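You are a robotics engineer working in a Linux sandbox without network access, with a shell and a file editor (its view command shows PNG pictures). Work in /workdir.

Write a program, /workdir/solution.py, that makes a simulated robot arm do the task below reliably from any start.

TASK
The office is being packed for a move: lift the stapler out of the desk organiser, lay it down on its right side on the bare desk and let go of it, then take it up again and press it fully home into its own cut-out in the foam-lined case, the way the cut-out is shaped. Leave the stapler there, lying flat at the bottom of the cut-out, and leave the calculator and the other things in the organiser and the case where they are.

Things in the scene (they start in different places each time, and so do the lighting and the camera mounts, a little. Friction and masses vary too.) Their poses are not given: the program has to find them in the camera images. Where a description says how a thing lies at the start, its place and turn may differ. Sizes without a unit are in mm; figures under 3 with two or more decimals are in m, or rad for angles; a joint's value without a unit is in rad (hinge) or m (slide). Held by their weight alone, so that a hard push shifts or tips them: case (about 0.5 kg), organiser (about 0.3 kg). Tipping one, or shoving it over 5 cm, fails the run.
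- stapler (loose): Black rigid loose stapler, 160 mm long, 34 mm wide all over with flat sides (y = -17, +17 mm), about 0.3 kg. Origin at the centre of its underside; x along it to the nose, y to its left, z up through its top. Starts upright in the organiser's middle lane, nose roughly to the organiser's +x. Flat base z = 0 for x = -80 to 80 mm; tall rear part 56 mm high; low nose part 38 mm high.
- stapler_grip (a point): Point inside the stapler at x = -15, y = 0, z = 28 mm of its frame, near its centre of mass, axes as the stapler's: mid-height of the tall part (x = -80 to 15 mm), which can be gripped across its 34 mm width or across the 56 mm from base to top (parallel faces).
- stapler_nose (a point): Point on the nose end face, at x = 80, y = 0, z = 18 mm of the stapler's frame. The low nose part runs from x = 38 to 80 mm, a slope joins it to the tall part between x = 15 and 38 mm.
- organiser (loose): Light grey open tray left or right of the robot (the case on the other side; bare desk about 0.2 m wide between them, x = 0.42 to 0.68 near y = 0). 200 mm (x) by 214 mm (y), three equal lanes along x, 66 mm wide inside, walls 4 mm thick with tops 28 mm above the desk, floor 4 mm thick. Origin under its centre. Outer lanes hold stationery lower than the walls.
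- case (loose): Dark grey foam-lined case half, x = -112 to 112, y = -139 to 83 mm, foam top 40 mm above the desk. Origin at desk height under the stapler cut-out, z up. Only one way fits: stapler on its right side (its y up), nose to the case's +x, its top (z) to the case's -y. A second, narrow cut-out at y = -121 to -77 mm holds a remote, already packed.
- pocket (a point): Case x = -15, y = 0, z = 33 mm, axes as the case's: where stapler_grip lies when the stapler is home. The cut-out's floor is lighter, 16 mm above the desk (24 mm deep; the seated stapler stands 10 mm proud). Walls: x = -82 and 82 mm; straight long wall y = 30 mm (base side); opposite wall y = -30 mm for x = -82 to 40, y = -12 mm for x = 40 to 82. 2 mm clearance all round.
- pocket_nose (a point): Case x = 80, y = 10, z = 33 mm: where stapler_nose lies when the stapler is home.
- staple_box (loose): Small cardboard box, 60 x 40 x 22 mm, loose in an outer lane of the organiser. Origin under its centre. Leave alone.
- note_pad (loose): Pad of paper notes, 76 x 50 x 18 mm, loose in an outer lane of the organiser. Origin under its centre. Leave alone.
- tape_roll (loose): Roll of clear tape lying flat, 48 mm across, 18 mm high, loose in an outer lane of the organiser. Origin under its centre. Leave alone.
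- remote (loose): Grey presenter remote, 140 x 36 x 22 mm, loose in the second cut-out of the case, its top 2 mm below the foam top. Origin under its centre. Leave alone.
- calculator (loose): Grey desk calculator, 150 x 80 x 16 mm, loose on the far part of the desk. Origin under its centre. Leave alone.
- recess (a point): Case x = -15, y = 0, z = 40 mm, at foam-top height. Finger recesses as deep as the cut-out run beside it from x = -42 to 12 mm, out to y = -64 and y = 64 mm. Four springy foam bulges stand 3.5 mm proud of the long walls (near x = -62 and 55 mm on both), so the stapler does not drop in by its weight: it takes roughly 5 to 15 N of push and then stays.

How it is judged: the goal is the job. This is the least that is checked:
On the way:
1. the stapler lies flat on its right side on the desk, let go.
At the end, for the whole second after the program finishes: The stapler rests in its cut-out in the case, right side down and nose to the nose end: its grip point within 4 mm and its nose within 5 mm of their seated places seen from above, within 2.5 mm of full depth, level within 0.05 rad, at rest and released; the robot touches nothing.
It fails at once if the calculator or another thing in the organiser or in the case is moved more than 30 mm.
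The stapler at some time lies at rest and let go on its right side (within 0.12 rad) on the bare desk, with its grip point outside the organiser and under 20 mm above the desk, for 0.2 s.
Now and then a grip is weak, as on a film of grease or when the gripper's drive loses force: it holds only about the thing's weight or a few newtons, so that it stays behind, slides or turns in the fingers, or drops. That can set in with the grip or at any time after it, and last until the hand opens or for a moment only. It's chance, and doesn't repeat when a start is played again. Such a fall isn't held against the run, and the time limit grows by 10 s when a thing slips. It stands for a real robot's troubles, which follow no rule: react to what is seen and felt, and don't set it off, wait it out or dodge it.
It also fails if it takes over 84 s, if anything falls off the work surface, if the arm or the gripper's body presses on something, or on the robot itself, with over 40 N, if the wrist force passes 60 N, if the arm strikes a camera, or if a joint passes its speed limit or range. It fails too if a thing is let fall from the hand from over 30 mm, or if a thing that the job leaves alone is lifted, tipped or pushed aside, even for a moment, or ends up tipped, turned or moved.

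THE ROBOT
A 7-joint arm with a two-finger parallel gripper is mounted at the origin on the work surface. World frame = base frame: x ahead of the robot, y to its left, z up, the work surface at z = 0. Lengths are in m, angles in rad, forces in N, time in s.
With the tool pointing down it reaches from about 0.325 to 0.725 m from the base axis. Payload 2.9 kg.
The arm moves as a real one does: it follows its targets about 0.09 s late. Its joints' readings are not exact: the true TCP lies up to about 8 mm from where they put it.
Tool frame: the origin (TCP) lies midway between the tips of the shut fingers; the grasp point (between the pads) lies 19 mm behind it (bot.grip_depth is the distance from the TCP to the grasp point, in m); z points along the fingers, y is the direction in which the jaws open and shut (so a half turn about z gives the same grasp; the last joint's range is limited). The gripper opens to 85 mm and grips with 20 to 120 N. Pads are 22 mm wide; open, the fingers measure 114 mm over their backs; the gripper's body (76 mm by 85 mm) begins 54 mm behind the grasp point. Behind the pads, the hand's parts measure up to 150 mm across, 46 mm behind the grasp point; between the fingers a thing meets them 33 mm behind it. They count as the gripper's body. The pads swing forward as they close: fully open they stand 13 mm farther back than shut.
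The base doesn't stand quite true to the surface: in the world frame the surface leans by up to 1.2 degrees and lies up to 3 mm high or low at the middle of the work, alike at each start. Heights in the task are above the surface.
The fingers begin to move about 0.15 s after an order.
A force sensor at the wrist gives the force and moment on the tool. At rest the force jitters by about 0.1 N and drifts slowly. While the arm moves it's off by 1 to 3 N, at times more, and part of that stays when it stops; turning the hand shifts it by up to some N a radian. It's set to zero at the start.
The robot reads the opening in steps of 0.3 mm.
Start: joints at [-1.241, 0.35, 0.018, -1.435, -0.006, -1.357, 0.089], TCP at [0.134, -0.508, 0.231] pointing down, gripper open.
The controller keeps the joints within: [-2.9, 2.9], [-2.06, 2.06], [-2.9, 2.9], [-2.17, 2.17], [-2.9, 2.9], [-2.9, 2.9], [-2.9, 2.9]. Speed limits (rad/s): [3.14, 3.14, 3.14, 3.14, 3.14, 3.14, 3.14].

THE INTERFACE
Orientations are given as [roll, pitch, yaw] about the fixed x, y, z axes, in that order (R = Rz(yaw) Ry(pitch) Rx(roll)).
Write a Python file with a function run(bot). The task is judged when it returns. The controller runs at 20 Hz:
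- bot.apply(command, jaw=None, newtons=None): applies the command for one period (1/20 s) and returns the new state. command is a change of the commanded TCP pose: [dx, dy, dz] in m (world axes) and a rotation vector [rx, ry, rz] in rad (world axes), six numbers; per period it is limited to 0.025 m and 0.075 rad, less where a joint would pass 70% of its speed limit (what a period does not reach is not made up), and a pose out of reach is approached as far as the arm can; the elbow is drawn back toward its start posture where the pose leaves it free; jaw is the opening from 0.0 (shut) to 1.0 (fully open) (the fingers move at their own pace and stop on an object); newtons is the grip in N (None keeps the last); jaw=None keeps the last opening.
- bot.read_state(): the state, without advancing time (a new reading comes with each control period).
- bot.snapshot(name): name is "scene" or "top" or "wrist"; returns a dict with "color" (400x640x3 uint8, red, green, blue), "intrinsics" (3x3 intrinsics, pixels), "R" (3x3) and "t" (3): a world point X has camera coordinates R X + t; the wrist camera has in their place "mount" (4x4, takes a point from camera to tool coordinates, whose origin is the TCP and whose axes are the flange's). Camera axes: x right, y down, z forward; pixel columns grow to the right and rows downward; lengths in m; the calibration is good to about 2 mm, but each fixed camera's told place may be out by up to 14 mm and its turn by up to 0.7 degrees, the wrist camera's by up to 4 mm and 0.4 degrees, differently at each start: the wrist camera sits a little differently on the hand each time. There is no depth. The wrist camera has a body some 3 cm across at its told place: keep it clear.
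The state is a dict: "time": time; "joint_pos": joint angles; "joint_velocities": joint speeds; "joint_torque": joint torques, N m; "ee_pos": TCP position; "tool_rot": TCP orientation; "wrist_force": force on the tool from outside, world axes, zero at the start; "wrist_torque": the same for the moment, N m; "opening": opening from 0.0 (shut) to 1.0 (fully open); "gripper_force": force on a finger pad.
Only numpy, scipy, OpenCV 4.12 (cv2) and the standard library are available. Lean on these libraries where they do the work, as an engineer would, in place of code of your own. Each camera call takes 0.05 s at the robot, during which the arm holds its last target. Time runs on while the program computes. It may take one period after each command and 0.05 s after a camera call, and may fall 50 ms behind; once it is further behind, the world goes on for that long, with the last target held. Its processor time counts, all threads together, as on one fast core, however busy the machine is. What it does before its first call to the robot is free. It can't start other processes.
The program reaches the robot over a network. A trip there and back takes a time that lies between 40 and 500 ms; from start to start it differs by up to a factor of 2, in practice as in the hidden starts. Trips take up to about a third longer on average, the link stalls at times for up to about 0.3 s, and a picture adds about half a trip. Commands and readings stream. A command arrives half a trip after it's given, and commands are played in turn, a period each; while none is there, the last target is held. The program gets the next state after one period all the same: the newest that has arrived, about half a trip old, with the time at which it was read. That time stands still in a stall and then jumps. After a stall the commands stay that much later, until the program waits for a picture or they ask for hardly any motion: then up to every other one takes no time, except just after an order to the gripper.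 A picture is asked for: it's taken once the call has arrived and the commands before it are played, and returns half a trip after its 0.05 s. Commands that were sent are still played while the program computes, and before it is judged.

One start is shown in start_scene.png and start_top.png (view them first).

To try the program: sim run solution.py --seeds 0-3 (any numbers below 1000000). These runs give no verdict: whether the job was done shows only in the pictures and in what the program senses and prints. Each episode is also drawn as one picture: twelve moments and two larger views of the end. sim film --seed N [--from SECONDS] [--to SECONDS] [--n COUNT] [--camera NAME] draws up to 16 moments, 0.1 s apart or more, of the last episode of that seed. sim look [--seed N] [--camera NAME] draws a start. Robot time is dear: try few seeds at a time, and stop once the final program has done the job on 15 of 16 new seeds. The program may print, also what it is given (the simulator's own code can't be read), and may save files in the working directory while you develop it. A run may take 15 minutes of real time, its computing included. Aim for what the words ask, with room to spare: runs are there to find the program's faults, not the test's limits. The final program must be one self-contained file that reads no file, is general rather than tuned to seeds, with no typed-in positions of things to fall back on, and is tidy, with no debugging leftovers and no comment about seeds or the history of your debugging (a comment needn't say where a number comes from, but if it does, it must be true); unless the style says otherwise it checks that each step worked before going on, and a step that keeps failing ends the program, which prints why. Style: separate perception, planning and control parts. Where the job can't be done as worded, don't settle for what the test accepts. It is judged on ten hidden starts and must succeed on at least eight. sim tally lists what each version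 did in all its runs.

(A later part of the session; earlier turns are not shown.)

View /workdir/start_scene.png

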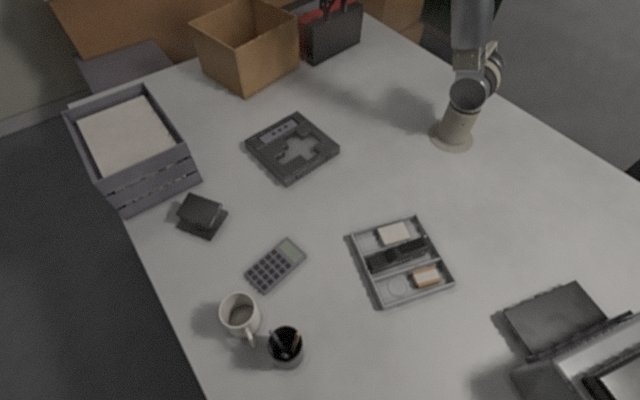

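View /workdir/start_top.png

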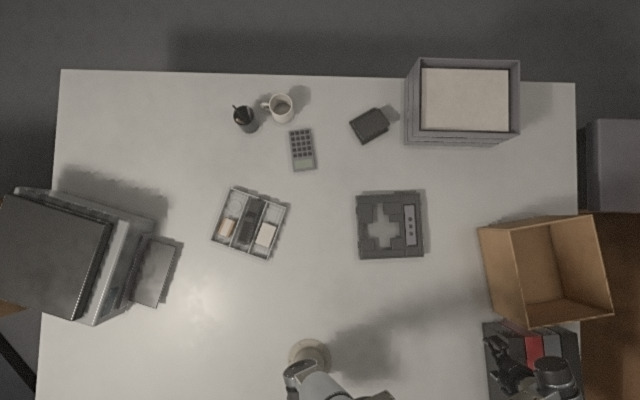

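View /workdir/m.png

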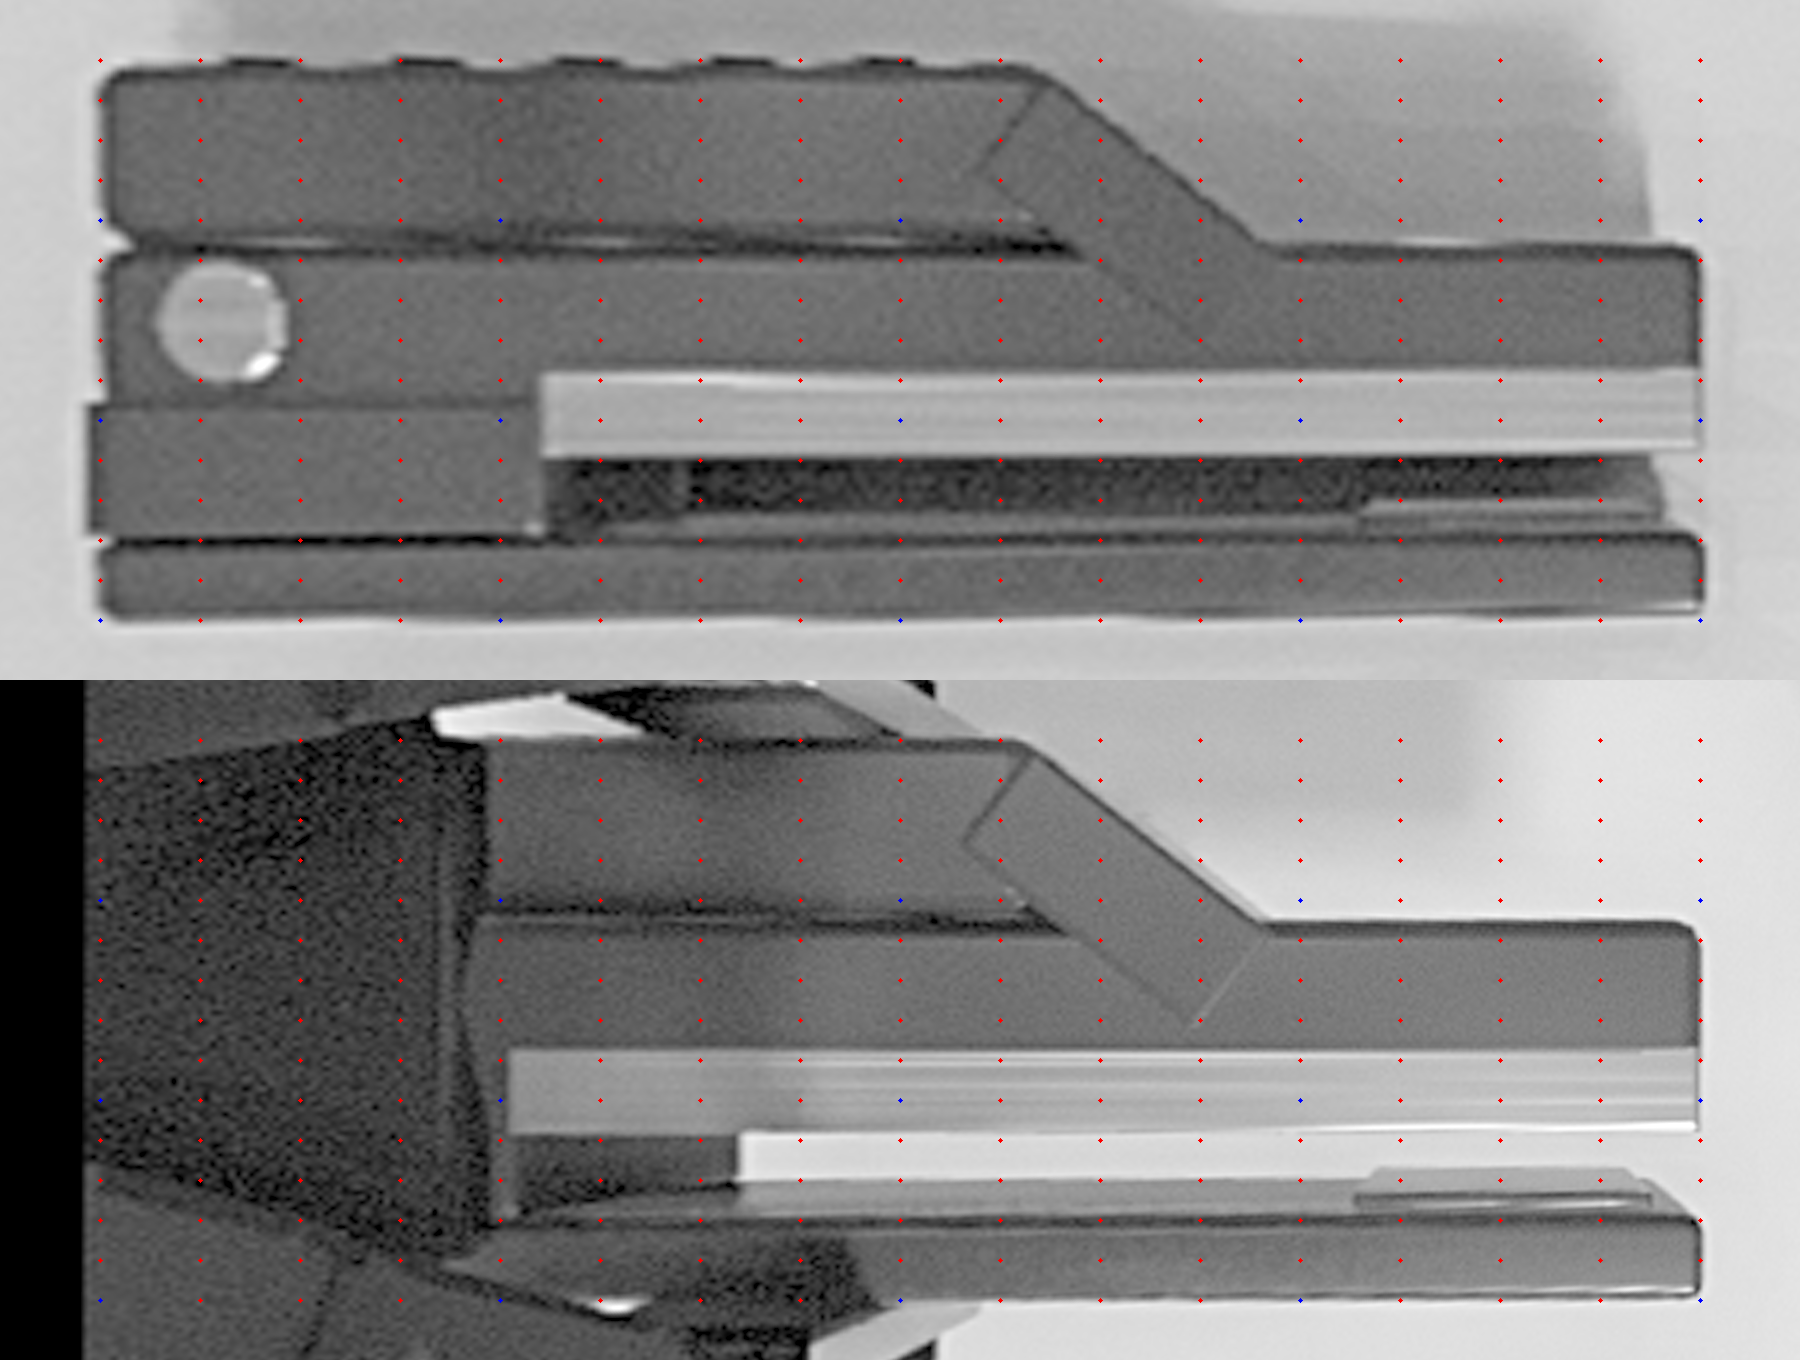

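```bash
cd /workdir; python3 -c "
import pickle,glob,cv2,numpy as np
D,L=pickle.load(open(glob.glob('data/ex1_*')[0],'rb'))
cv2.imwrite('m.png',np.hstack([cv2.resize(D[i][1]['color'][...,::-1],None,fx=1.5,fy=1.5) for i in (6,7)]))"
```

View /workdir/m.png

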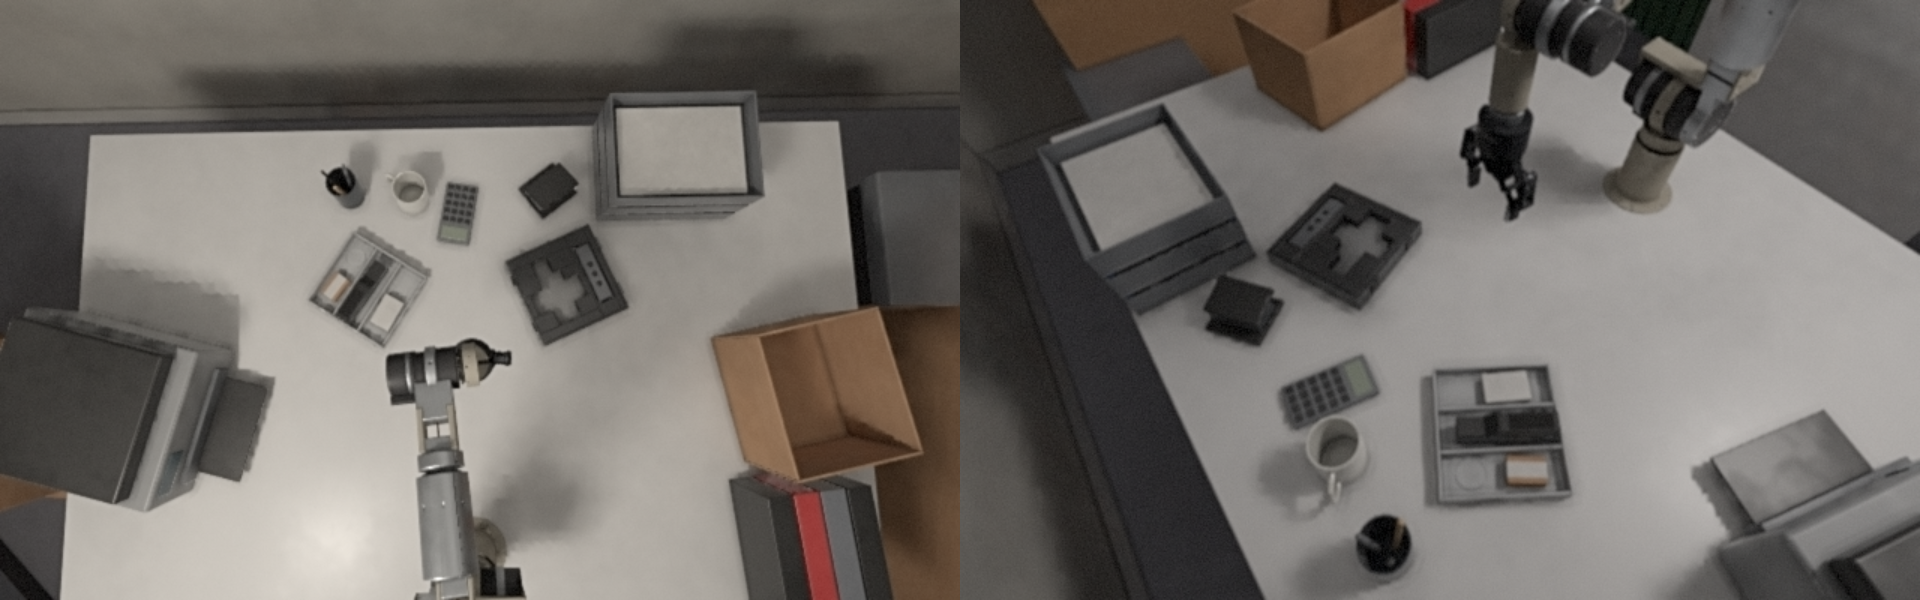

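```bash
cd /workdir; python3 - <<'E'
s=open('solution.py').read()
def rep(a,b,n=1):
    global s
    assert s.count(a)>=1,a
    s=s.replace(a,b)
def between(a,b,new):
    global s
    i=s.index(a);j=s.index(b,i) if b else len(s);s=s[:i]+new+s[j:]

between('class Shape:','        self.solids = solids','''class Shape:
    """Points along a thing's edges and painted marks, and the convex solids that can hide them."""

    def __init__(self, edges, solids, spacing, marks=(), rounding=0.0):
        rows, painted = [], []
        for i, (a, b, face1, face2) in enumerate([*edges, *marks]):
            length = norm(b - a)
            margin = min(2.5 * MM, length / 4)
            for u in np.linspace(margin, length - margin, max(int(length / spacing), 2)):
                rows.append((a + (b - a) * u / length, (b - a) / length, face1, face2))
                painted.append(i >= len(edges))
        self.points, self.along, self.face1, self.face2 = np.array(rows).transpose(1, 0, 2)
        self.painted, self.rounding = np.array(painted), rounding
''')
between('def stapler_shape','def organiser_shape','''def stapler_shape():
    """The black body, with the metal magazine and hinge pin that show on both of its sides."""
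    profile = [(-80, 0), (80, 0), (80, 38), (36.5, 38), (13.5, 56), (-80, 56)]
    magazine = rectangle(-35, 80, 16.5, 25)
    pin = [(-67 + 6.5 * np.cos(a), 30 + 6.5 * np.sin(a)) for a in np.arange(8) * np.pi / 4]
    marks = [e for outline in (magazine, pin) for e in prism_edges(outline, -17, 17) if e[3][2] != 0]
    stand = pose(rpy=(np.pi / 2, 0, 0))
    tall = np.vstack([box(-80, 13, -17, 17, 0, 56), box(-80, 36, -17, 17, 0, 38)])
    return Shape(carry(stand, prism_edges(profile, -17, 17)), [tall, box(-80, 80, -17, 17, 0, 38)],
                 3 * MM, carry(stand, marks), rounding=2 * MM)


CUT_OUT = [(-82, -30), (-42, -30), (-42, -64), (12, -64), (12, -30), (40, -30), (40, -12),
           (82, -12), (82, 30), (12, 30), (12, 64), (-42, 64), (-42, 30), (-82, 30)]


def case_shape():
    edges = prism_edges(rectangle(-112, 112, -139, 83), 0, 40) + prism_edges(CUT_OUT, 16, 40, hole=True)
    return Shape(edges, [box(-112, 112, -139, 83, 0, 40)], 4 * MM)


''')
rep('''    tip_over: int       # direction of the quarter turn toward its right side
''','''    tip_over: int       # direction of the quarter turn toward its right side
    tilts: tuple        # degrees of that turn to make in the hand, most first
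''')
rep('34, 56, 23, 1)','34, 56, 23, 1, (60, 53, 46))')
rep('56, 34, 24, 0)','56, 34, 24, 0, (0,))')
rep('56, 34, 12, 1)','56, 34, 10, 1, (65,))')
rep('34, 56, 23, -1)','34, 56, 23, -1, (60, 53))')

between('def visible_edges','def edge_strength','''def visible_edges(view, shape, T, contrast):
    eye = carry(inv(T), view.eye[:3, 3])
    sight = eye - shape.points
    sight /= norm(sight, axis=1)[:, None]
    facing = np.c_[(shape.face1 * sight).sum(1), (shape.face2 * sight).sum(1)]
    shown = np.where(shape.painted, facing[:, 1] > 0.5, facing.max(1) > 0.1)
    keep = np.flatnonzero(shown & view.is_free(view.project(carry(T, shape.points))))
    keep = keep[~shape.hides(eye, shape.points[keep])]
    points, along, face1, face2, painted, sight, facing = (
        a[keep] for a in (shape.points, shape.along, shape.face1, shape.face2, shape.painted, sight, facing))

    # Across each edge, away from the face that the camera sees best.
    first = (facing[:, 0] > facing[:, 1])[:, None]
    front, other = np.where(first, face1, face2), np.where(first, face2, face1)
    cosine = (front * other).sum(1)[:, None]
    across = np.cross(along, sight)
    across *= np.sign((across * (other - front * cosine)).sum(1))[:, None]
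    across /= norm(across, axis=1)[:, None] + 1e-9

    # A rounded edge has its outline a little inside the sharp corner.
    outline = ~painted & ((facing.min(1) < 0.02) | (contrast == BRIGHT))
    points = points + outline[:, None] * shape.rounding * (across - (front + other) / (1 + cosine))

    pixels = view.project(carry(T, points))
    tangent, outward = (view.project(carry(T, points + v * MM)) - pixels for v in (along, across))
    normal = np.c_[tangent[:, 1], -tangent[:, 0]] / (norm(tangent, axis=1)[:, None] + 1e-9)
    normal *= np.where((normal * outward).sum(1) < 0, -1, 1)[:, None]
    return Edges(carry(T, points), pixels, normal, outline * contrast, np.where(outline | painted, 1, 0.4))


''')

between('    def see_organiser','# =====','''    def ground(self, points):
        """Height over the desk of what stands under each point: organiser, foam or cut-out floor."""
        heights = np.zeros(len(points))
        for shape, T, top in ((ORGANISER, self.organiser, WALL_TOP), (CASE, self.case, FOAM_TOP)):
            local = carry(inv(T), points)[:, :2]
            heights[((local > shape.low[:2]) & (local < shape.high[:2])).all(1)] = top
        for i, point in enumerate(carry(inv(self.case), points)[:, :2] / MM):
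            if cv2.pointPolygonTest(np.float32(CUT_OUT), tuple(point), False) > 0:
                heights[i] = POCKET_FLOOR
        return heights

    def height(self, points):
        return carry(inv(self.desk), points)[..., 2]

    def on_bare_desk(self, stapler):
        corners = carry(stapler, np.vstack(STAPLER.solids))
        return attitude_of(stapler).footing(stapler)[2, 2] > 0.995 and not self.ground(corners).any()

    def see_organiser(self, view, shift):
        fit = locate(view, ORGANISER, self.organiser, shift, 2 * shift,
                     [0.02, 0.02, shift / 4, 0.015, 0.015, 0.1], BRIGHT)
        if fit.support < 0.55:
            raise Setback("the organiser is not where it was expected")
        self.organiser = fit.pose

    def see_case(self, view, shift):
        fit = locate(view, CASE, self.case, shift, 3 * shift, [0.02, 0.02, 0.004, 0.012, 0.012, 0.1])
        if fit.support < 0.5:
            raise Setback("the case is not where it was expected")
        self.case = fit.pose

    def see_stapler(self, view, guess, shift, turn, rise=2 * MM, tilt=0.01):
        """Fit the stapler near a guess; off the bare desk it may be no darker than its background."""
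        contrast = DARK if self.on_bare_desk(guess) else EITHER
        fit = locate(view.without(ORGANISER_WALLS, self.organiser), STAPLER, guess, shift, turn,
                     [0.03, 0.03, rise, tilt, tilt, 0.3], contrast)
        if fit.support < 0.68 or fit.score < 0.45:
            raise Setback("the stapler is not where it was expected")
        self.stapler = fit.pose

    def search_stapler(self, view, near):
        """The likeliest pose of a stapler that has come to rest, any way up, around a place."""
        view = view.without(ORGANISER_WALLS, self.organiser)
        coarse = view.halved()
        around = carry(near, box(-100, 100, -70, 70, 0, 0).tolist() + [(0, 0, 0)])
        levels = {0.0, *self.ground(around)}
        starts = []
        for attitude, level in product(ATTITUDES, levels):
            guess = self.on_desk(near, level) @ attitude.stapler
            starts += sweep(coarse, STAPLER, guess, 70 * MM, 0.6, EITHER)[:2]
        starts.sort(key=lambda f: -f.score)
        spread = [0.03, 0.03, 0.015, 0.2, 0.2, 0.3]
        fits = []
        for start, (roll, pitch) in product(starts[:8], ((0, 0), (0.4, 0), (-0.4, 0), (0, 0.2), (0, -0.2))):
            footing = attitude_of(start.pose).footing(start.pose) @ pose((0, 0, 30 * MM))
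            T = footing @ pose(rpy=(roll, pitch, 0)) @ inv(footing) @ start.pose
            rough = refine(coarse, STAPLER, T, T, spread, EITHER, (4, 3, 2))
            fits.append(refine(view, STAPLER, rough.pose, T, spread, EITHER, (3, 2, 2)))
        return best_of(fits, near).pose

    def see_held(self, view, held):
        """The stapler's pose in the tool frame, looked for near held; None if it is not seen."""
        view = view.variant(eye=self.mount)
        spread = [0.004, 0.001, 0.003, 0.006, 0.02, 0.008]
        fit = refine(view, STAPLER, held, held, spread, EITHER)
        if fit.support < 0.8:
            slips = [pose((dx, 0, dz), (0, turn, 0)) @ held
                     for dx, dz, turn in product((-5 * MM, 0, 5 * MM), (0, 8 * MM), (-0.12, 0, 0.12))]
            other = best_of([refine(view, STAPLER, T, T, spread, EITHER) for T in slips], held)
            fit = other if other.score > fit.score + 0.05 else fit
        return fit.pose if fit.support > 0.6 else None


''')

between('def grasp_pose','def over_pocket','''@dataclass
class Grasp:
    hand: np.ndarray
    gap: float          # opening (mm) to approach with
    fits_case: bool     # whether the fingers, holding it so, will fit the case's recesses


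def plan_grasp(scene):
    """The deepest grip from above, nearest the centre of mass, that leaves the fingers room."""
    attitude = attitude_of(scene.stapler)
    footing = attitude.footing(scene.stapler)
    overlaps = [o for o in (attitude.overlap, 16, 10, 7) if o <= attitude.overlap]
    for overlap, x, play in product(overlaps, (GRIP_X, 0, -25 * MM, -40 * MM), (24, 12)):
        gap = attitude.width + play
        hand = above(footing, (attitude.height - overlap + finger_tip(attitude.width)) * MM, x)
        half, tip = attitude.width / 2, finger_tip(attitude.width)
        finger = box(-13, 13, half + 3, gap / 2 + 15, tip, tip)
        tips = carry(hand, np.vstack([finger, finger * (1, -1, 1)]))
        if (scene.height(tips) > scene.ground(tips) + 2 * MM).all():
            return Grasp(hand, gap, x == GRIP_X and overlap >= 16)
    raise Setback("there is no room for the fingers beside the stapler")


@dataclass
class LayDown:
    pivot: np.ndarray       # desk frame on the edge that the stapler is tipped over
    tilted: np.ndarray      # the stapler with that edge on the desk
    lying: np.ndarray       # the stapler once it is down
    withdraw: np.ndarray    # the hand's shift that draws the lower finger from under it


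def plan_lay_down(scene, held, attitude):
    """Choose a place on the bare desk, and the steepest tilt that leaves the hand room there.

    Held by its sides, the stapler cannot be put down on one of them. It is set on its edge, tilted
    well past its balance, and the lower finger then lets it down as it draws away.
    """
    side = attitude.tip_over
    standing = pose((0, side * attitude.width / 2 * MM, 0)) @ attitude.stapler
    lying = pose(rpy=(side * np.pi / 2, 0, 0)) @ standing
    withdraw = np.array([0, -side * WITHDRAW, 0])
    flank = np.array([(x, side * y, z) for x in (-35, 0, 35) for y, z in
                      ((35, 0), (55, -50), (72, -75), (75, -100), (45, -140), (50, -200))]) * MM
    footprint = np.array(list(product(np.linspace(-85, 85, 8), np.array([-58, 0, 58]) - 28 * side, [20]))) * MM
    offsets = np.array(list(product(np.arange(-0.17, 0.041, 0.03), np.arange(-0.15, 0.151, 0.015),
                                    np.linspace(-0.6, 0.6, 5))))
    pivots = np.tile(np.eye(4), (len(offsets), 1, 1))
    pivots[:, :2, 3] = offsets[:, :2]
    pivots[:, :3, :3] = Rotation.from_euler("z", offsets[:, 2]).as_matrix()
    pivots = scene.on_desk(pose((*BARE_DESK, 0))) @ pivots
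    cost = np.abs(offsets + (0.04, 0, 0)) @ (0.08, 0.04, 0.015)
    for tilt in np.radians(attitude.tilts):
        tilted = pose(rpy=(side * tilt, 0, 0)) @ standing
        hand = carry(tilted @ inv(held), flank)
        points = np.vstack([footprint, hand, hand + withdraw])
        world = points @ pivots[:, :3, :3].transpose(0, 2, 1) + pivots[:, None, :3, 3]
        room = np.min([CASE.distance(scene.case, world), ORGANISER.distance(scene.organiser, world),
                       scene.clutter_distance(world) - 0.025], axis=(0, 2))
        best = (room.clip(None, 0.04) - cost).argmax()
        if room[best] > 1.5 * CLEARANCE:
            pivot = pivots[best]
            return LayDown(pivot, pivot @ tilted, pivot @ lying, pivot[:3, :3] @ withdraw)
    raise Failure("there is no room on the desk to lay the stapler down")


def lowest_finger(scene, hand, gap):
    """How far the lower finger's back is over the desk, with the hand opened to a gap (mm)."""
    half, tip = gap / 2, finger_tip(gap)
    backs = [(0, side * (half + y), tip + z) for side in (1, -1) for y, z in ((7.5, 0), (13, -10))]
    return scene.height(carry(hand, np.array(backs) * MM)).min()


''')

between('    def grip(self','    def release','''    def grip(self, width):
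        """Shut the fingers and check that they stop, firmly, on something of this width (mm)."""
        gaps = {}
        for _ in range(round(2.5 / PERIOD)):
            self.send(self.target, 0)
            gaps[self.state["time"]] = self.gap
            latest = list(gaps.values())[-4:]
            if self.gap < width - 8:
                break
            firm = self.state["gripper_force"] > GRIP_FORCE / 2
            if firm and len(latest) == 4 and np.ptp(latest) < 0.5 and self.gap < width + 4:
                self.holding = width
                return
        raise Setback(f"no firm grip: {self.state['gripper_force']:.0f} N at an opening of {self.gap:.0f} mm")

''')
between('    def push(self',None,'''    def push(self, start, direction, travel, force):
        """Follow a line from start until the force is met, then ease off; the pose there, or None.

        The target never leads the latest reading by more than the arm yields under about that
        force, so late readings slow the push down but cannot make it harder. Until something is
        touched, sideways errors are steered out at a rate that goes with the distance made good.
        """
        def progress(T):
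            return (T[:3, 3] - start[:3, 3]) @ direction

        rest, lead = self.force, max(force / STIFFNESS, 2.5 * MM)
        sent, steer = progress(self.target), np.zeros(3)
        reached, met, time, touched = [progress(self.tool)], 0, None, False
        for _ in range(round(15 / PERIOD)):
            if self.state["time"] != time:
                time = self.state["time"]
                reached.append(progress(self.tool))
                met = met + 1 if (rest - self.force) @ direction > force else 0
                if met >= 2 or reached[-1] > travel:
                    break
                touched |= norm(self.force - rest) > 2.5
                if not touched:
                    aside = self.tool[:3, 3] - start[:3, 3] - direction * reached[-1]
                    steer -= aside * np.clip(0.4 * (reached[-1] - reached[-2]) / lead, 0, 0.15)
                if len(reached) > 20 and reached[-1] - reached[-8] < 0.3 * MM:
                    lead = min(lead + 0.05 * MM, 6.5 * MM)
            sent = np.clip(reached[-1] + lead, sent, sent + 0.02 * PERIOD)
            self.send(moved(start, direction * sent + steer))
        contact = self.tool
        for back in np.linspace(sent, reached[-1] - 1 * MM, 5)[1:]:
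            self.send(moved(start, direction * back + steer))
        return contact if met >= 2 else None


# ============================================================================== the job

TOUCH_FORCE, PRESS_FORCE = 3, 25
MAX_SETBACKS = 5


class Job:
    """Does whichever step the stapler's present pose calls for, until it is home."""

    def __init__(self, bot):
        self.arm = Arm(bot)
        overhead = bot.snapshot("top")
        self.scene = Scene(overhead, bot.snapshot("wrist"), self.arm.gap)
        self.surveyed = False
        self.laid_down = False
        self.held = None    # the stapler's pose in the tool frame, while it is gripped
        self.last_known = self.scene.organiser

    def say(self, text):
        print(f"{self.arm.state['time']:5.1f} s  {text}")

    def run(self):
        for setbacks in range(MAX_SETBACKS + 1):
            try:
                if setbacks:
                    self.recover()
                while not self.next_step():
                    pass
                return
            except Setback as reason:
                self.say(f"setback: {reason}")
                last_reason = reason
        self.free_hand()
        raise Failure(f"too many setbacks; the last: {last_reason}")

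    def next_step(self):
        """Take one step; tells whether the job is done."""
        scene = self.scene
        if not self.surveyed:
            self.survey()
        on_right_side = attitude_of(scene.stapler) is RIGHT_SIDE
        if on_right_side and scene.on_bare_desk(scene.stapler) and not self.laid_down:
            self.laid_down = True
            self.say("the stapler lies on its right side on the bare desk, let go")
        if self.laid_down and self.in_cut_out():
            self.press_home()
            return True
        grasp = plan_grasp(scene)
        if self.laid_down and on_right_side and grasp.fits_case:
            self.pack(grasp)
        else:
            self.lay_down(grasp)
        return False

    def in_cut_out(self):
        aside, height, tilt = seat_errors(self.scene.stapler, self.scene.case)
        return aside < 4 * MM and height < FOAM_TOP - POCKET_FLOOR - 5 * MM and tilt < 0.2

    def look(self, viewpoint=None, gap=None):
        if viewpoint is not None:
            self.arm.move(viewpoint, gap=gap)
        picture = self.arm.picture()
        return self.scene.wrist_view(picture, self.arm.tool, self.arm.gap)

    def survey(self):
        """Measure the organiser, the desk under it, and the stapler in its lane."""
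        scene = self.scene
        rough = scene.organiser
        self.arm.move(above(rough, 0.17), speed=0.4)
        scene.see_organiser(self.look(), 32 * MM)
        scene.desk = self.last_known = scene.organiser
        scene.case = scene.on_desk(moved(scene.case, difference(scene.organiser, rough)[:3]))
        self.surveyed = True
        view = self.look(above(scene.organiser, 0.09))
        scene.see_organiser(view, 6 * MM)
        scene.see_stapler(view, scene.organiser @ pose((0, 0, ORGANISER_FLOOR)), 16 * MM, 0.15, 1 * MM, 0.005)

    def pick_up(self, grasp, height):
        """Grip the stapler, lift it clear of this height over the desk, and check that it came along."""
        arm, scene = self.arm, self.scene
        attitude = attitude_of(scene.stapler)
        footing = self.last_known = attitude.footing(scene.stapler)
        arm.move(grasp.hand @ pose((0, 0, -(attitude.overlap + 12) * MM)), gap=grasp.gap)
        arm.move(grasp.hand, speed=0.08)
        arm.grip(attitude.width)
        self.held = inv(grasp.hand) @ scene.stapler
        underside = scene.height(carry(scene.stapler, np.vstack(STAPLER.solids))).min()
        arm.move(raised(arm.target, max(height - underside, 0) + CLEARANCE), speed=0.15)
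        self.check_hold(self.look(), 6 * MM, 0.08)

    def check_hold(self, view, shift, turn):
        held = self.scene.see_held(view, self.held)
        slip = None if held is None else difference(held, self.held)
        if slip is None or norm(slip[:3]) > shift or norm(slip[3:]) > turn:
            raise Setback("the stapler has shifted in the fingers")
        self.held = held

    def lay_down(self, grasp):
        """Take the stapler to the bare desk and put it down, a quarter turn nearer its right side."""
        arm, scene = self.arm, self.scene
        attitude = attitude_of(scene.stapler)
        near_case = CASE.distance(scene.case, scene.stapler[:3, 3]) < 0.1
        self.pick_up(grasp, FOAM_TOP if near_case else WALL_TOP)
        plan = plan_lay_down(scene, self.held, attitude)
        hand = plan.tilted @ inv(self.held)
        arm.move(above(scene.on_desk(hand), scene.height(arm.target[:3, 3]), 0))
        arm.move(raised(hand, 9 * MM))
        arm.picture()
        contact = arm.push(hand, -plan.pivot[:3, 2], 5 * MM, TOUCH_FORCE)
        if contact is not None:
            self.say(f"touch {(contact[2, 3] - hand[2, 3]) * 1e3:.1f}")

        gap = attitude.width + LOOSEN
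        room = lowest_finger(scene, arm.target, gap)
        if room < 2 * MM:
            arm.move(raised(arm.target, 2 * MM - room))
        arm.release(gap)
        self.held, self.last_known = None, attitude_of(plan.lying).footing(plan.lying)
        arm.move(moved(arm.target, plan.withdraw), speed=0.05)
        arm.move(raised(arm.target, 0.04))
        view = self.look(above(self.last_known, 0.05 + attitude_of(plan.lying).height * MM), FULL_GAP)
        scene.see_stapler(view, plan.lying, 30 * MM, 0.25, 3 * MM)
        footing = attitude_of(scene.stapler).footing(scene.stapler)
        scene.desk = raised(scene.desk, scene.height(footing[:3, 3]))

    def pack(self, grasp):
        """Carry the stapler to the case, line it up with its cut-out, push it in and let go."""
        arm, scene = self.arm, self.scene
        self.pick_up(grasp, FOAM_TOP + 6 * MM)
        arm.move(over_pocket(scene.case, self.held, 20 * MM))
        self.see_pocket(25 * MM)
        depth = FOAM_TOP - POCKET_FLOOR
        for _ in range(3):
            arm.move(over_pocket(scene.case, self.held, 12 * MM))
            self.see_pocket(4 * MM)
            if seat_errors(arm.tool @ self.held, scene.case)[0] > 2.5 * MM:
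                continue
            entry = over_pocket(scene.case, self.held, 0)
            contact = arm.push(entry, -scene.case[:3, 2], depth + 5 * MM, PRESS_FORCE)
            self.say(f"pushed {np.array(seat_errors(arm.tool @ self.held, scene.case)) * 1e3} {contact is not None}")
            if contact is None or (inv(entry) @ contact)[2, 3] > 6 * MM:
                break
            self.say("the stapler caught on the rim of the cut-out")
        else:
            raise Setback("the stapler would not enter its cut-out")
        arm.release(RIGHT_SIDE.width + 14)
        self.held, self.last_known = None, scene.case
        self.inspect()
        if not self.in_cut_out():
            raise Setback("the stapler is not in its cut-out")

    def see_pocket(self, shift):
        view = self.look()
        self.check_hold(view, 8 * MM, 0.12)
        self.scene.see_case(view.without(STAPLER.solids, self.arm.tool @ self.held), shift)

    def inspect(self):
        """Rise from the case, and measure it and the stapler in it."""
        arm, scene = self.arm, self.scene
        arm.move(raised(arm.target, 0.09 - (inv(scene.case) @ arm.target)[2, 3]), speed=0.15)
        view = self.look(above(scene.case, 0.095), FULL_GAP)
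        scene.see_case(view.without(STAPLER.solids, scene.case @ SEATED, 3), 6 * MM)
        scene.see_stapler(view, raised(scene.case @ SEATED, 3 * MM), 4 * MM, 0.03, 5 * MM, 0.04)
        self.say(f"seen {np.array(seat_errors(scene.stapler, scene.case)) * 1e3}")

    def press_home(self):
        """Press between the foam bulges with shut fingers, and check the depth by touch and sight."""
        arm, scene = self.arm, self.scene
        top = above(scene.case, POCKET_FLOOR + RIGHT_SIDE.height * MM, -4 * MM)
        proud = max(seat_errors(scene.stapler, scene.case)[1], 0)
        arm.move(raised(top, proud + 9 * MM), speed=0.1, gap=0)
        arm.picture()
        contact = arm.push(top, -scene.case[:3, 2], 6 * MM, PRESS_FORCE)
        if contact is None:
            raise Setback("the fingers did not meet the stapler in its cut-out")
        felt = -(inv(top) @ contact)[2, 3]
        self.inspect()
        aside, _, tilt = seat_errors(scene.stapler, scene.case)
        report = f"{felt / MM:+.1f} mm from full depth by touch, {aside / MM:.1f} mm aside, tilted {tilt:.3f} rad"
        if felt > 3.5 * MM or aside > 4 * MM or tilt > 0.045:
            raise Setback(f"the stapler is not home: {report}")
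        self.say(f"the stapler is home: {report}")

    def free_hand(self):
        """Set down whatever the fingers still hold, open them, and rise."""
        arm, scene = self.arm, self.scene
        if self.held is not None:
            stapler, self.held = arm.tool @ self.held, None
            self.last_known = scene.on_desk(stapler)
        arm.picture()
        if arm.holding:
            arm.holding = None
            travel = lowest_finger(scene, arm.tool, arm.gap) - scene.ground(arm.tool[None, :3, 3])[0]
            arm.push(arm.tool, np.array([0, 0, -1.0]), travel - 5 * MM, TOUCH_FORCE)
        if 20 < arm.gap < 60:
            arm.release(arm.gap + LOOSEN)
        lean = arm.tool[:2, 2]
        if norm(lean) > 0.5 and arm.gap > 20:
            arm.move(moved(arm.target, -lean / norm(lean) * WITHDRAW), speed=0.05)
        arm.move(raised(arm.target, max(0.11 - scene.height(arm.target[:3, 3]), 0)), speed=0.15)

    def recover(self):
        """Free the hand and find the stapler afresh."""
        scene = self.scene
        self.free_hand()
        if not self.surveyed:
            return
        view = self.look(above(scene.on_desk(self.last_known), 0.15), FULL_GAP)
        for shape, T, see in ((CASE, scene.case, scene.see_case), (ORGANISER, scene.organiser, scene.see_organiser)):
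            if shape.distance(T, self.last_known[:3, 3]) < 0.04:
                see(view, 25 * MM)
        guess = scene.search_stapler(view, self.last_known)
        attitude = attitude_of(guess)
        self.last_known = scene.on_desk(attitude.footing(guess))
        top = scene.height(carry(guess, np.vstack(STAPLER.solids))).max()
        scene.see_stapler(self.look(above(self.last_known, top + 0.045)), guess, 8 * MM, 0.05, 5 * MM, 0.1)
        self.say(f"found the stapler again, {attitude_of(scene.stapler).name}")


def run(bot):
    try:
        Job(bot).run()
    except (Failure, Setback) as reason:
        print(f"Stopped: {reason}")
''')
rep("footing = self.last_known = attitude.footing","self.last_known = attitude.footing")
open('solution.py','w').write(s)
E
cat >> harness_tail.py <<'E'
_ss=Scene.search_stapler
def _search(self,view,near):
    _depth[0]+=1;r=_ss(self,view,near);_depth[0]-=1
    _REC['fits'].append((len(_REC['pics'])-1,'STAPLER',view.eye,np.packbits(view.free),r,(0,0,0,0,0),0,0));print('      search',_show(near),_show(r))
    _REC.setdefault('search',[]).append((len(_REC['pics'])-1,near,{k:v for k,v in self.__dict__.items() if k in('case','organiser','desk','mount')}));return r
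Scene.search_stapler=_search
E
sh dev.sh 3-5
```

```text
seed 3: stopped at 84.00 s: out of time (84.0 s, 9.54 s of it while the program computed)
  peaks (forces smoothed over 0.04 s; joint_speed as a share of its limit): {'wrist_N': 59.57, 'joint_speed': 0.38}
  printed:
          [2 t=3.9] locate ORGANISER [461.2 272.   -3.8  -0.2   0.6 -34.7] 0.80 0.95
          [3 t=5.6] locate ORGANISER [461.2 272.5  -3.9  -0.4   0.8 -34.5] 0.77 0.92
          [3 t=5.6] locate STAPLER [452.5 277.   -0.2  -0.5   0.8 -35.3] 0.66 0.84
          [4 t=9.5] refine STAPLER [  10.7    0.2   31.  -180.    -0.1   -0. ] 0.76 0.87
     14.9 s  touch 4.9
          [6 t=20.4] locate STAPLER [498.7  -0.   11.7  90.1   0.9   0.3] 0.86 0.97
     20.4 s  the stapler lies on its right side on the bare desk, let go
          [7 t=24.1] refine STAPLER [ 13.4 -28.1 -12.1 -90.    0.4   0. ] 0.84 0.85
          [8 t=26.5] refine STAPLER [ 13.2 -28.  -12.2 -89.9   0.5   0.1] 0.78 0.83
          [8 t=26.5] locate CASE [ 530.3 -338.7   -6.7    0.4    0.9    4.6] 0.45 0.48
     26.5 s  setback: the case is not where it was expected
          [10 t=32.4] locate CASE [ 541.8 -337.1   -7.3    0.4    0.8    4.6] 0.65 0.70
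          search [ 534.2 -316.    -6.5    0.2    0.6    4.5] [ 538.9 -332.5   87.9  178.5   -5.9    4.7]
          [11 t=37.3] locate STAPLER [ 536.4 -334.4   82.3  179.5   -6.1    4.6] 0.76 0.85
     37.3 s  found the stapler again, upside down
          [13 t=41.5] refine STAPLER [ 11.9  -1.3 -24.6   0.    0.   -0.3] 0.45 0.40
          [13 t=41.5] refine STAPLER [  8.3  -0.3 -23.5   0.   -6.8  -0.1] 0.42 0.53
          [13 t=41.5] refine STAPLER [  5.8  -1.2 -24.6   0.    0.   -0.3] 0.54 0.51
          [13 t=41.5] refine STAPLER [  3.6  -0.7 -25.1  -0.    6.7  -0.2] 0.47 0.49
          [13 t=41.5] refine STAPLER [  9.8   1.6 -12.2  -0.   -7.1  -0. ] 0.49 0.67
          [13 t=41.5] refine STAPLER [  6.7  -0.6 -17.4   0.    0.3  -0.1] 0.46 0.63
          [13 t=41.5] refine STAPLER [  4.5  -1.  -18.1  -0.    7.1  -0.2] 0.48 0.60
          [13 t=41.5] refine STAPLER [ 15.2  -0.6 -24.5   0.   -6.6  -0.2] 0.37 0.39
          [13 t=41.5] refine STAPLER [ 11.9  -1.3 -24.6   0.    0.   -0.3] 0.45 0.40
          [13 t=41.5] refine STAPLER [  8.7  -1.  -26.7   0.    6.9  -0.1] 0.44 0.39
          [13 t=41.5] refine STAPLER [ 14.1   1.5 -11.2  -0.   -7.2  -0. ] 0.45 0.55
          [13 t=41.5] refine STAPLER [ 12.   -0.3 -15.5   0.   -0.1  -0. ] 0.35 0.37
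          [13 t=41.5] refine STAPLER [  7.1  -1.  -18.2  -0.    7.1  -0.2] 0.44 0.58
          [13 t=41.5] refine STAPLER [ 19.4  -0.7 -23.9   0.   -6.7  -0.1] 0.44 0.54
          [13 t=41.5] refine STAPLER [ 17.   -1.  -26.1   0.    0.2  -0.3] 0.51 0.54
          [13 t=41.5] refine STAPLER [ 14.3  -0.9 -26.3  -0.    6.8  -0.1] 0.48 0.52
          [13 t=41.5] refine STAPLER [ 19.3   1.6 -11.7   0.   -7.1  -0.2] 0.41 0.56
          [13 t=41.5] refine STAPLER [ 18.   -0.6 -17.3   0.    0.2  -0.1] 0.45 0.55
          [13 t=41.5] refine STAPLER [ 13.9  -0.9 -19.2  -0.    7.1  -0.3] 0.39 0.49
     41.5 s  setback: the stapler has shifted in the fingers
          [15 t=47.8] locate CASE [ 542.  -337.1   -7.1    0.4    0.8    4.6] 0.70 0.77
          search [ 533.3 -337.2   -6.6    0.2    0.6    4.2] [ 536.9 -311.8   56.7  107.6   10.5    3.9]
          [16 t=52.5] locate STAPLER [ 536.7 -311.9   56.8  107.8   10.1    3.8] 0.75 0.88
     52.5 s  found the stapler again, on its right side
          [17 t=56.9] refine STAPLER [ 11.6 -28.  -11.5 -90.    0.3  -0.2] 0.83 0.84
          [18 t=58.5] refine STAPLER [ 11.9 -27.9  -9.9 -89.9   0.3  -0. ] 0.75 0.76
          [18 t=58.5] refine STAPLER [  9.  -28.  -11.6 -89.9  -6.1  -0.3] 0.66 0.69
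          [18 t=58.5] refine STAPLER [  7.  -27.9  -9.8 -89.9   0.3  -0.1] 0.68 0.68
          [18 t=58.5] refine STAPLER [  8.  -28.   -6.9 -90.    6.1   0.1] 0.66 0.59
          [18 t=58.5] refine STAPLER [  8.3 -28.3  -4.4 -89.9  -6.3  -0.3] 0.67 0.68
          [18 t=58.5] refine STAPLER [  7.2 -28.1  -7.7 -89.9   1.   -0. ] 0.70 0.76
          [18 t=58.5] refine STAPLER [  7.3 -28.1  -4.9 -90.    6.8   0.1] 0.63 0.61
          [18 t=58.5] refine STAPLER [ 11.8 -28.1 -12.2 -89.9  -5.6  -0.2] 0.74 0.77
          [18 t=58.5] refine STAPLER [ 11.9 -27.9  -9.9 -89.9   0.3  -0. ] 0.75 0.76
          [18 t=58.5] refine STAPLER [ 12.9 -28.   -7.1 -90.    6.1   0.1] 0.75 0.72
          [18 t=58.5] refine STAPLER [ 13.5 -28.3  -4.4 -89.9  -6.3  -0.3] 0.71 0.69
          [18 t=58.5] refine STAPLER [ 12.3 -28.1  -8.2 -89.9   1.   -0. ] 0.78 0.80
          [18 t=58.5] refine STAPLER [ 12.5 -28.2  -4.7 -89.9   6.7   0.1] 0.68 0.73
          [18 t=58.5] refine STAPLER [ 19.1 -28.  -11.5 -89.9  -5.9  -0.2] 0.62 0.65
          [18 t=58.5] refine STAPLER [ 16.4 -28.   -9.6 -89.9   0.3  -0. ] 0.65 0.62
          [18 t=58.5] refine STAPLER [ 13.7 -28.   -7.3 -90.    6.2   0.1] 0.71 0.62
          [18 t=58.5] refine STAPLER [ 18.1 -28.4  -4.4 -89.9  -6.3  -0.3] 0.63 0.62
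          [18 t=58.5] refine STAPLER [ 15.5 -28.1  -7.9 -89.9   1.   -0. ] 0.69 0.74
          [18 t=58.5] refine STAPLER [ 13.7 -28.3  -4.4 -89.9   7.    0.1] 0.72 0.82
          [18 t=58.5] locate CASE [ 540.8 -337.9   -6.7    0.5    1.     4.7] 0.74 0.79
          [19 t=60.0] refine STAPLER [ 12.1 -28.1  -9.3 -89.9   0.4  -0. ] 0.78 0.76
          [19 t=60.0] refine STAPLER [  8.5 -28.3  -8.3 -89.9  -6.5  -0.3] 0.66 0.76
          [19 t=60.0] refine STAPLER [  8.3 -28.   -9.1 -89.9   0.4  -0.1] 0.71 0.71
          [19 t=60.0] refine STAPLER [  7.3 -28.1  -6.1 -89.9   6.2   0. ] 0.64 0.59
          [19 t=60.0] refine STAPLER [  8.6 -28.3  -4.4 -89.9  -5.9  -0.3] 0.67 0.68
          [19 t=60.0] refine STAPLER [  7.8 -28.2  -7.3 -89.9   1.1  -0. ] 0.70 0.81
          [19 t=60.0] refine STAPLER [  7.8 -28.3  -3.9 -89.9   6.9   0.1] 0.63 0.68
          [19 t=60.0] refine STAPLER [ 12.8 -28.3  -8.1 -89.9  -6.5  -0.3] 0.73 0.74
          [19 t=60.0] refine STAPLER [ 12.1 -28.1  -9.3 -89.9   0.4  -0. ] 0.78 0.76
          [19 t=60.0] refine STAPLER [ 13.1 -28.2  -6.3 -89.9   6.2   0.1] 0.73 0.71
          [19 t=60.0] refine STAPLER [ 13.5 -28.4  -3.9 -89.9  -6.   -0.3] 0.70 0.69
          [19 t=60.0] refine STAPLER [ 12.6 -28.2  -7.  -89.9   1.1  -0. ] 0.77 0.88
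          [19 t=60.0] refine STAPLER [ 12.6 -28.3  -4.2 -89.9   6.9   0.1] 0.68 0.73
          [19 t=60.0] refine STAPLER [ 18.6 -28.2 -10.1 -89.9  -6.2  -0.2] 0.63 0.68
          [19 t=60.0] refine STAPLER [ 18.  -28.1  -9.4 -89.9   0.3  -0. ] 0.67 0.64
          [19 t=60.0] refine STAPLER [ 13.9 -28.1  -6.8 -90.    6.3   0.1] 0.69 0.64
          [19 t=60.0] refine STAPLER [ 19.4 -28.4  -3.7 -89.9  -6.   -0.2] 0.62 0.65
          [19 t=60.0] refine STAPLER [ 15.9 -28.2  -7.4 -89.9   1.1   0. ] 0.68 0.78
          [19 t=60.0] refine STAPLER [ 13.9 -28.4  -3.5 -89.9   7.1   0.2] 0.71 0.78
          [19 t=60.0] locate CASE [ 536.8 -337.5   -6.7    0.7    1.     4.7] 0.69 0.85
          [20 t=61.7] refine STAPLER [ 12.3 -28.1  -9.2 -89.9   0.5  -0. ] 0.78 0.77
          [20 t=61.7] refine STAPLER [  9.4 -28.3  -7.  -89.9  -6.5  -0.3] 0.67 0.70
          [20 t=61.7] refine STAPLER [  8.9 -28.1  -8.9 -89.9   0.5  -0.1] 0.71 0.71
          [20 t=61.7] refine STAPLER [  8.1 -28.1  -6.2 -89.9   6.3   0.1] 0.66 0.66
          [20 t=61.7] refine STAPLER [  9.7 -28.3  -3.8 -89.9  -5.8  -0.3] 0.68 0.71
          [20 t=61.7] refine STAPLER [  7.  -28.2  -6.7 -89.9   1.1  -0.1] 0.69 0.79
          [20 t=61.7] refine STAPLER [  8.5 -28.3  -3.6 -89.9   7.    0.1] 0.64 0.68
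          [20 t=61.7] refine STAPLER [ 11.8 -28.1 -11.3 -89.9  -5.4  -0.2] 0.75 0.83
          [20 t=61.7] refine STAPLER [ 12.3 -28.1  -9.2 -89.9   0.5  -0. ] 0.78 0.77
          [20 t=61.7] refine STAPLER [ 13.4 -28.3  -5.7 -89.9   6.4   0.1] 0.73 0.77
          [20 t=61.7] refine STAPLER [ 13.4 -28.4  -3.6 -89.9  -5.9  -0.3] 0.70 0.70
          [20 t=61.7] refine STAPLER [ 12.6 -28.2  -7.3 -89.9   1.3   0. ] 0.78 0.87
          [20 t=61.7] refine STAPLER [ 10.7 -28.3  -3.3 -89.9   7.    0.1] 0.65 0.72
          [20 t=61.7] refine STAPLER [ 18.7 -28.2  -9.7 -89.9  -6.3  -0.2] 0.62 0.65
          [20 t=61.7] refine STAPLER [ 17.9 -28.1  -9.3 -89.9   0.4  -0. ] 0.67 0.66
          [20 t=61.7] refine STAPLER [ 13.6 -28.3  -5.7 -89.9   6.5   0.2] 0.74 0.80
          [20 t=61.7] refine STAPLER [ 17.1 -28.4  -3.8 -89.9  -5.9  -0.3] 0.63 0.62
          [20 t=61.7] refine STAPLER [ 17.8 -28.3  -6.8 -89.9   1.1   0. ] 0.66 0.71
          [20 t=61.7] refine STAPLER [ 14.1 -28.4  -3.3 -89.9   7.2   0.2] 0.72 0.77
          [20 t=61.7] locate CASE [ 536.7 -337.7   -6.3    0.7    1.     4.7] 0.68 0.75
     68.3 s  pushed [ 1.4 20.   8.2] True
     68.3 s  the stapler caught on the rim of the cut-out
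          [21 t=69.4] refine STAPLER [ 11.9 -28.1  -7.8 -89.9   0.3   0. ] 0.76 0.83
          [21 t=69.4] locate CASE [ 536.3 -339.1   -6.     0.8    1.     4.6] 0.68 0.75
     75.0 s  pushed [ 2.9 18.1  5.3] True
     75.0 s  the stapler caught on the rim of the cut-out
     75.0 s  setback: the stapler would not enter its cut-out
          [23 t=82.7] locate CASE [ 541.2 -336.8   -7.1    0.7    0.8    4.8] 0.69 0.77
          search [ 535.6 -309.8   -6.5    0.2    0.6    5.1] [ 535.4 -307.2   53.3   99.4    6.4    4.9]
    data/r_257312.pk
seed 4: ran (45.58 s, 0.92 s of it while the program computed)
  peaks (forces smoothed over 0.04 s; joint_speed as a share of its limit): {'wrist_N': 28.71, 'joint_speed': 0.42}
  printed:
          [2 t=3.0] locate ORGANISER [ 524.7 -234.7   -3.2   -0.3    0.7  -35.7] 0.81 1.00
          [3 t=4.8] locate ORGANISER [ 523.1 -231.7   -3.5   -0.6    0.5  -35.6] 0.72 0.91
          [3 t=4.8] locate STAPLER [ 530.6 -229.     0.4   -0.6    0.6  -36.3] 0.77 0.89
          [4 t=8.6] refine STAPLER [  11.5   -0.1   33.1 -180.    -0.4   -0.2] 0.76 0.84
     14.2 s  touch 1.2
          [6 t=19.4] locate STAPLER [377.7  28.3  14.3  90.2   1.   -0.5] 0.84 0.86
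     19.4 s  the stapler lies on its right side on the bare desk, let go
          [7 t=23.1] refine STAPLER [ 12.2 -28.3 -10.6 -90.    0.1   0.1] 0.82 0.88
          [8 t=25.4] refine STAPLER [ 12.2 -28.   -9.5 -89.9  -0.1  -0.1] 0.78 0.80
          [8 t=25.4] locate CASE [536.2 264.8  -8.1   0.1   1.1 -21. ] 0.70 0.82
          [9 t=27.2] refine STAPLER [ 12.2 -28.   -9.6 -89.9  -0.1  -0.1] 0.80 0.82
          [9 t=27.2] locate CASE [535.9 265.1  -8.    0.1   1.2 -21. ] 0.70 0.82
     34.8 s  pushed [ 1.9 -0.3  3.9] True
          [10 t=37.2] locate CASE [535.7 265.3  -7.7   0.4   1.1 -20.9] 0.70 0.84
          [10 t=37.2] locate STAPLER [547.9 291.6  28.2  91.    0.6 -21.1] 0.79 0.88
     37.2 s  seen [ 1.7  2.3 13.6]
          [12 t=44.2] locate CASE [535.7 265.1  -7.5   0.6   1.1 -20.9] 0.70 0.83
          [12 t=44.2] locate STAPLER [548.  291.5  28.   90.8   0.9 -21.1] 0.79 0.91
     44.2 s  seen [2.  2.  3.5]
     44.2 s  the stapler is home: +3.1 mm from full depth by touch, 2.0 mm aside, tilted 0.003 rad
    data/r_256756.pk
seed 5: ran (81.32 s, 7.74 s of it while the program computed)
  peaks (forces smoothed over 0.04 s; joint_speed as a share of its limit): {'wrist_N': 32.81, 'joint_speed': 0.48}
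  printed:
          [4 t=5.0] locate ORGANISER [564.4 247.6  -5.5  -0.    0.7 -24.3] 0.84 0.98
          [5 t=6.7] locate ORGANISER [564.6 246.4  -6.2  -0.4   0.5 -24.4] 0.81 0.95
          [5 t=6.7] locate STAPLER [576.  244.   -3.5  -0.4   0.5 -25. ] 0.72 0.81
          [6 t=10.8] refine STAPLER [  11.8   -0.    32.8 -180.    -0.3   -0.1] 0.71 0.76
          [6 t=10.8] refine STAPLER [   6.8    0.3   30.5 -180.    -6.9    0. ] 0.63 0.78
          [6 t=10.8] refine STAPLER [  9.1  -0.2  33.3 180.   -0.4  -0. ] 0.50 0.58
          [6 t=10.8] refine STAPLER [ 12.2   0.1  33.3 180.    6.2   0. ] 0.53 0.53
          [6 t=10.8] refine STAPLER [   6.8    0.3   34.1 -180.    -6.1    0. ] 0.57 0.55
          [6 t=10.8] refine STAPLER [   8.5    0.2   38.2 -180.     0.1    0.1] 0.47 0.63
          [6 t=10.8] refine STAPLER [  11.6    0.    38.8 -180.     6.6    0. ] 0.43 0.50
          [6 t=10.8] refine STAPLER [  9.5   0.1  30.1 180.   -6.2   0.1] 0.74 0.93
          [6 t=10.8] refine STAPLER [  11.8   -0.    32.8 -180.    -0.3   -0.1] 0.71 0.76
          [6 t=10.8] refine STAPLER [  15.3   -0.    35.3 -180.     6.1   -0. ] 0.65 0.63
          [6 t=10.8] refine STAPLER [ 10.1   0.2  32.6 180.   -5.5   0.1] 0.74 0.85
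          [6 t=10.8] refine STAPLER [  12.8    0.3   37.4 -180.     0.3   -0. ] 0.71 0.70
          [6 t=10.8] refine STAPLER [ 16.2  -0.1  39.9 180.    6.5  -0. ] 0.63 0.73
          [6 t=10.8] refine STAPLER [ 14.7   0.1  32.5 180.   -6.4   0.2] 0.62 0.85
          [6 t=10.8] refine STAPLER [  16.6    0.1   34.2 -180.    -0.3   -0.1] 0.56 0.69
          [6 t=10.8] refine STAPLER [ 21.8  -0.1  33.6 180.    6.7   0.1] 0.57 0.73
          [6 t=10.8] refine STAPLER [  10.4    0.3   34.1 -180.    -6.     0. ] 0.69 0.79
          [6 t=10.8] refine STAPLER [  17.5    0.2   37.5 -180.    -0.1    0. ] 0.64 0.85
          [6 t=10.8] refine STAPLER [  20.4    0.2   37.9 -180.     6.7   -0. ] 0.56 0.71
     16.1 s  touch 3.6
          [8 t=21.2] locate STAPLER [468.3  73.8  12.2  90.    0.9 -16.8] 0.87 0.99
     21.2 s  the stapler lies on its right side on the bare desk, let go
          [9 t=24.9] refine STAPLER [ 11.7 -28.1 -10.7 -90.    0.1   0.2] 0.81 0.85
          [10 t=27.2] refine STAPLER [ 12.1 -28.1  -8.2 -90.    0.    0.1] 0.79 0.90
          [10 t=27.2] locate CASE [ 378.5 -242.7   -4.5    0.4    1.   -10.7] 0.46 0.49
     27.2 s  setback: the case is not where it was expected
          [12 t=32.8] locate CASE [ 394.2 -246.1   -4.9   -0.     0.8  -10.7] 0.66 0.78
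          search [ 393.2 -213.7   -5.3    0.1    0.7  -11.2] [ 393.5 -212.4   50.8   93.5   10.9  -12.2]
          [13 t=37.8] locate STAPLER [ 393.3 -212.7   55.2   91.2    2.   -11.2] 0.78 0.94
     37.8 s  found the stapler again, on its right side
          [14 t=41.5] refine STAPLER [ 11.4 -28.1 -10.  -90.    0.2   0.1] 0.78 0.82
          [15 t=43.1] refine STAPLER [ 12.  -28.1  -7.7 -90.    0.1   0.1] 0.79 0.89
          [15 t=43.1] locate CASE [ 394.  -246.4   -4.4    0.2    0.9  -10.7] 0.74 0.82
          [16 t=44.4] refine STAPLER [ 12.2 -28.1  -7.3 -90.    0.3   0.1] 0.78 0.87
          [16 t=44.4] locate CASE [ 389.  -245.2   -4.4    0.4    1.   -10.8] 0.68 0.83
          [17 t=46.0] refine STAPLER [ 12.1 -28.1  -7.2 -90.    0.5   0.1] 0.77 0.86
          [17 t=46.0] locate CASE [ 393.4 -246.7   -3.6    0.7    1.   -10.8] 0.68 0.79
          [18 t=47.5] refine STAPLER [ 12.2 -28.1  -7.  -90.    0.7   0.1] 0.78 0.86
          [18 t=47.5] locate CASE [ 389.5 -245.8   -3.8    0.6    0.9  -10.7] 0.70 0.89
     47.5 s  setback: the stapler would not enter its cut-out
          [20 t=53.0] locate CASE [ 394.3 -246.3   -4.5    0.6    0.7  -10.6] 0.73 0.83
          search [ 398.7 -220.3   -5.4    0.1    0.7  -10.9] [ 397.3 -219.6   41.9   84.7    1.9  -10.8]
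          [21 t=57.8] locate STAPLER [ 399.6 -218.1   47.8   89.3    0.5  -10.8] 0.76 0.90
     57.8 s  found the stapler again, on its right side
          [22 t=61.5] refine STAPLER [ 10.9 -27.9 -10.4 -90.    0.1   0.1] 0.72 0.83
          [23 t=62.7] refine STAPLER [ 11.6 -28.   -7.1 -90.   -0.1   0.1] 0.75 0.92
          [23 t=62.7] locate CASE [ 392.2 -244.5   -4.1    0.6    0.8  -10.4] 0.75 0.85
          [24 t=63.9] refine STAPLER [ 11.7 -28.   -6.4 -90.   -0.    0.1] 0.74 0.90
          [24 t=63.9] locate CASE [ 387.7 -243.7   -3.8    0.6    0.9  -10.4] 0.71 0.88
          [25 t=65.5] refine STAPLER [ 11.5 -28.   -6.3 -89.9   0.1   0.1] 0.76 0.92
          [25 t=65.5] locate CASE [ 389.3 -244.1   -3.6    0.8    0.9  -10.6] 0.69 0.81
     68.9 s  pushed [ 1.9 16.8  8.4] True
          [26 t=71.2] locate CASE [ 392.3 -244.6   -3.9    0.7    0.8  -10.4] 0.73 0.88
          [26 t=71.2] locate STAPLER [ 396.9 -216.3   44.8   90.4   -0.9  -10.2] 0.70 0.82
     71.2 s  seen [ 1.9 15.  30.6]
          [28 t=79.9] locate CASE [ 392.4 -244.5   -3.9    0.7    0.8  -10.4] 0.74 0.88
          [28 t=79.9] locate STAPLER [ 396.6 -215.9   31.5   89.9    0.3  -10.6] 0.83 0.97
     79.9 s  seen [ 2.2  2.3 16.1]
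     79.9 s  the stapler is home: +3.5 mm from full depth by touch, 2.2 mm aside, tilted 0.016 rad
    data/r_257200.pk
seed 3 drawn, picture: /workdir/pics/film_17_3.png
seed 4 drawn, picture: /workdir/pics/film_17_4.png
seed 5 drawn, picture: /workdir/pics/film_17_5.png
3 run
```

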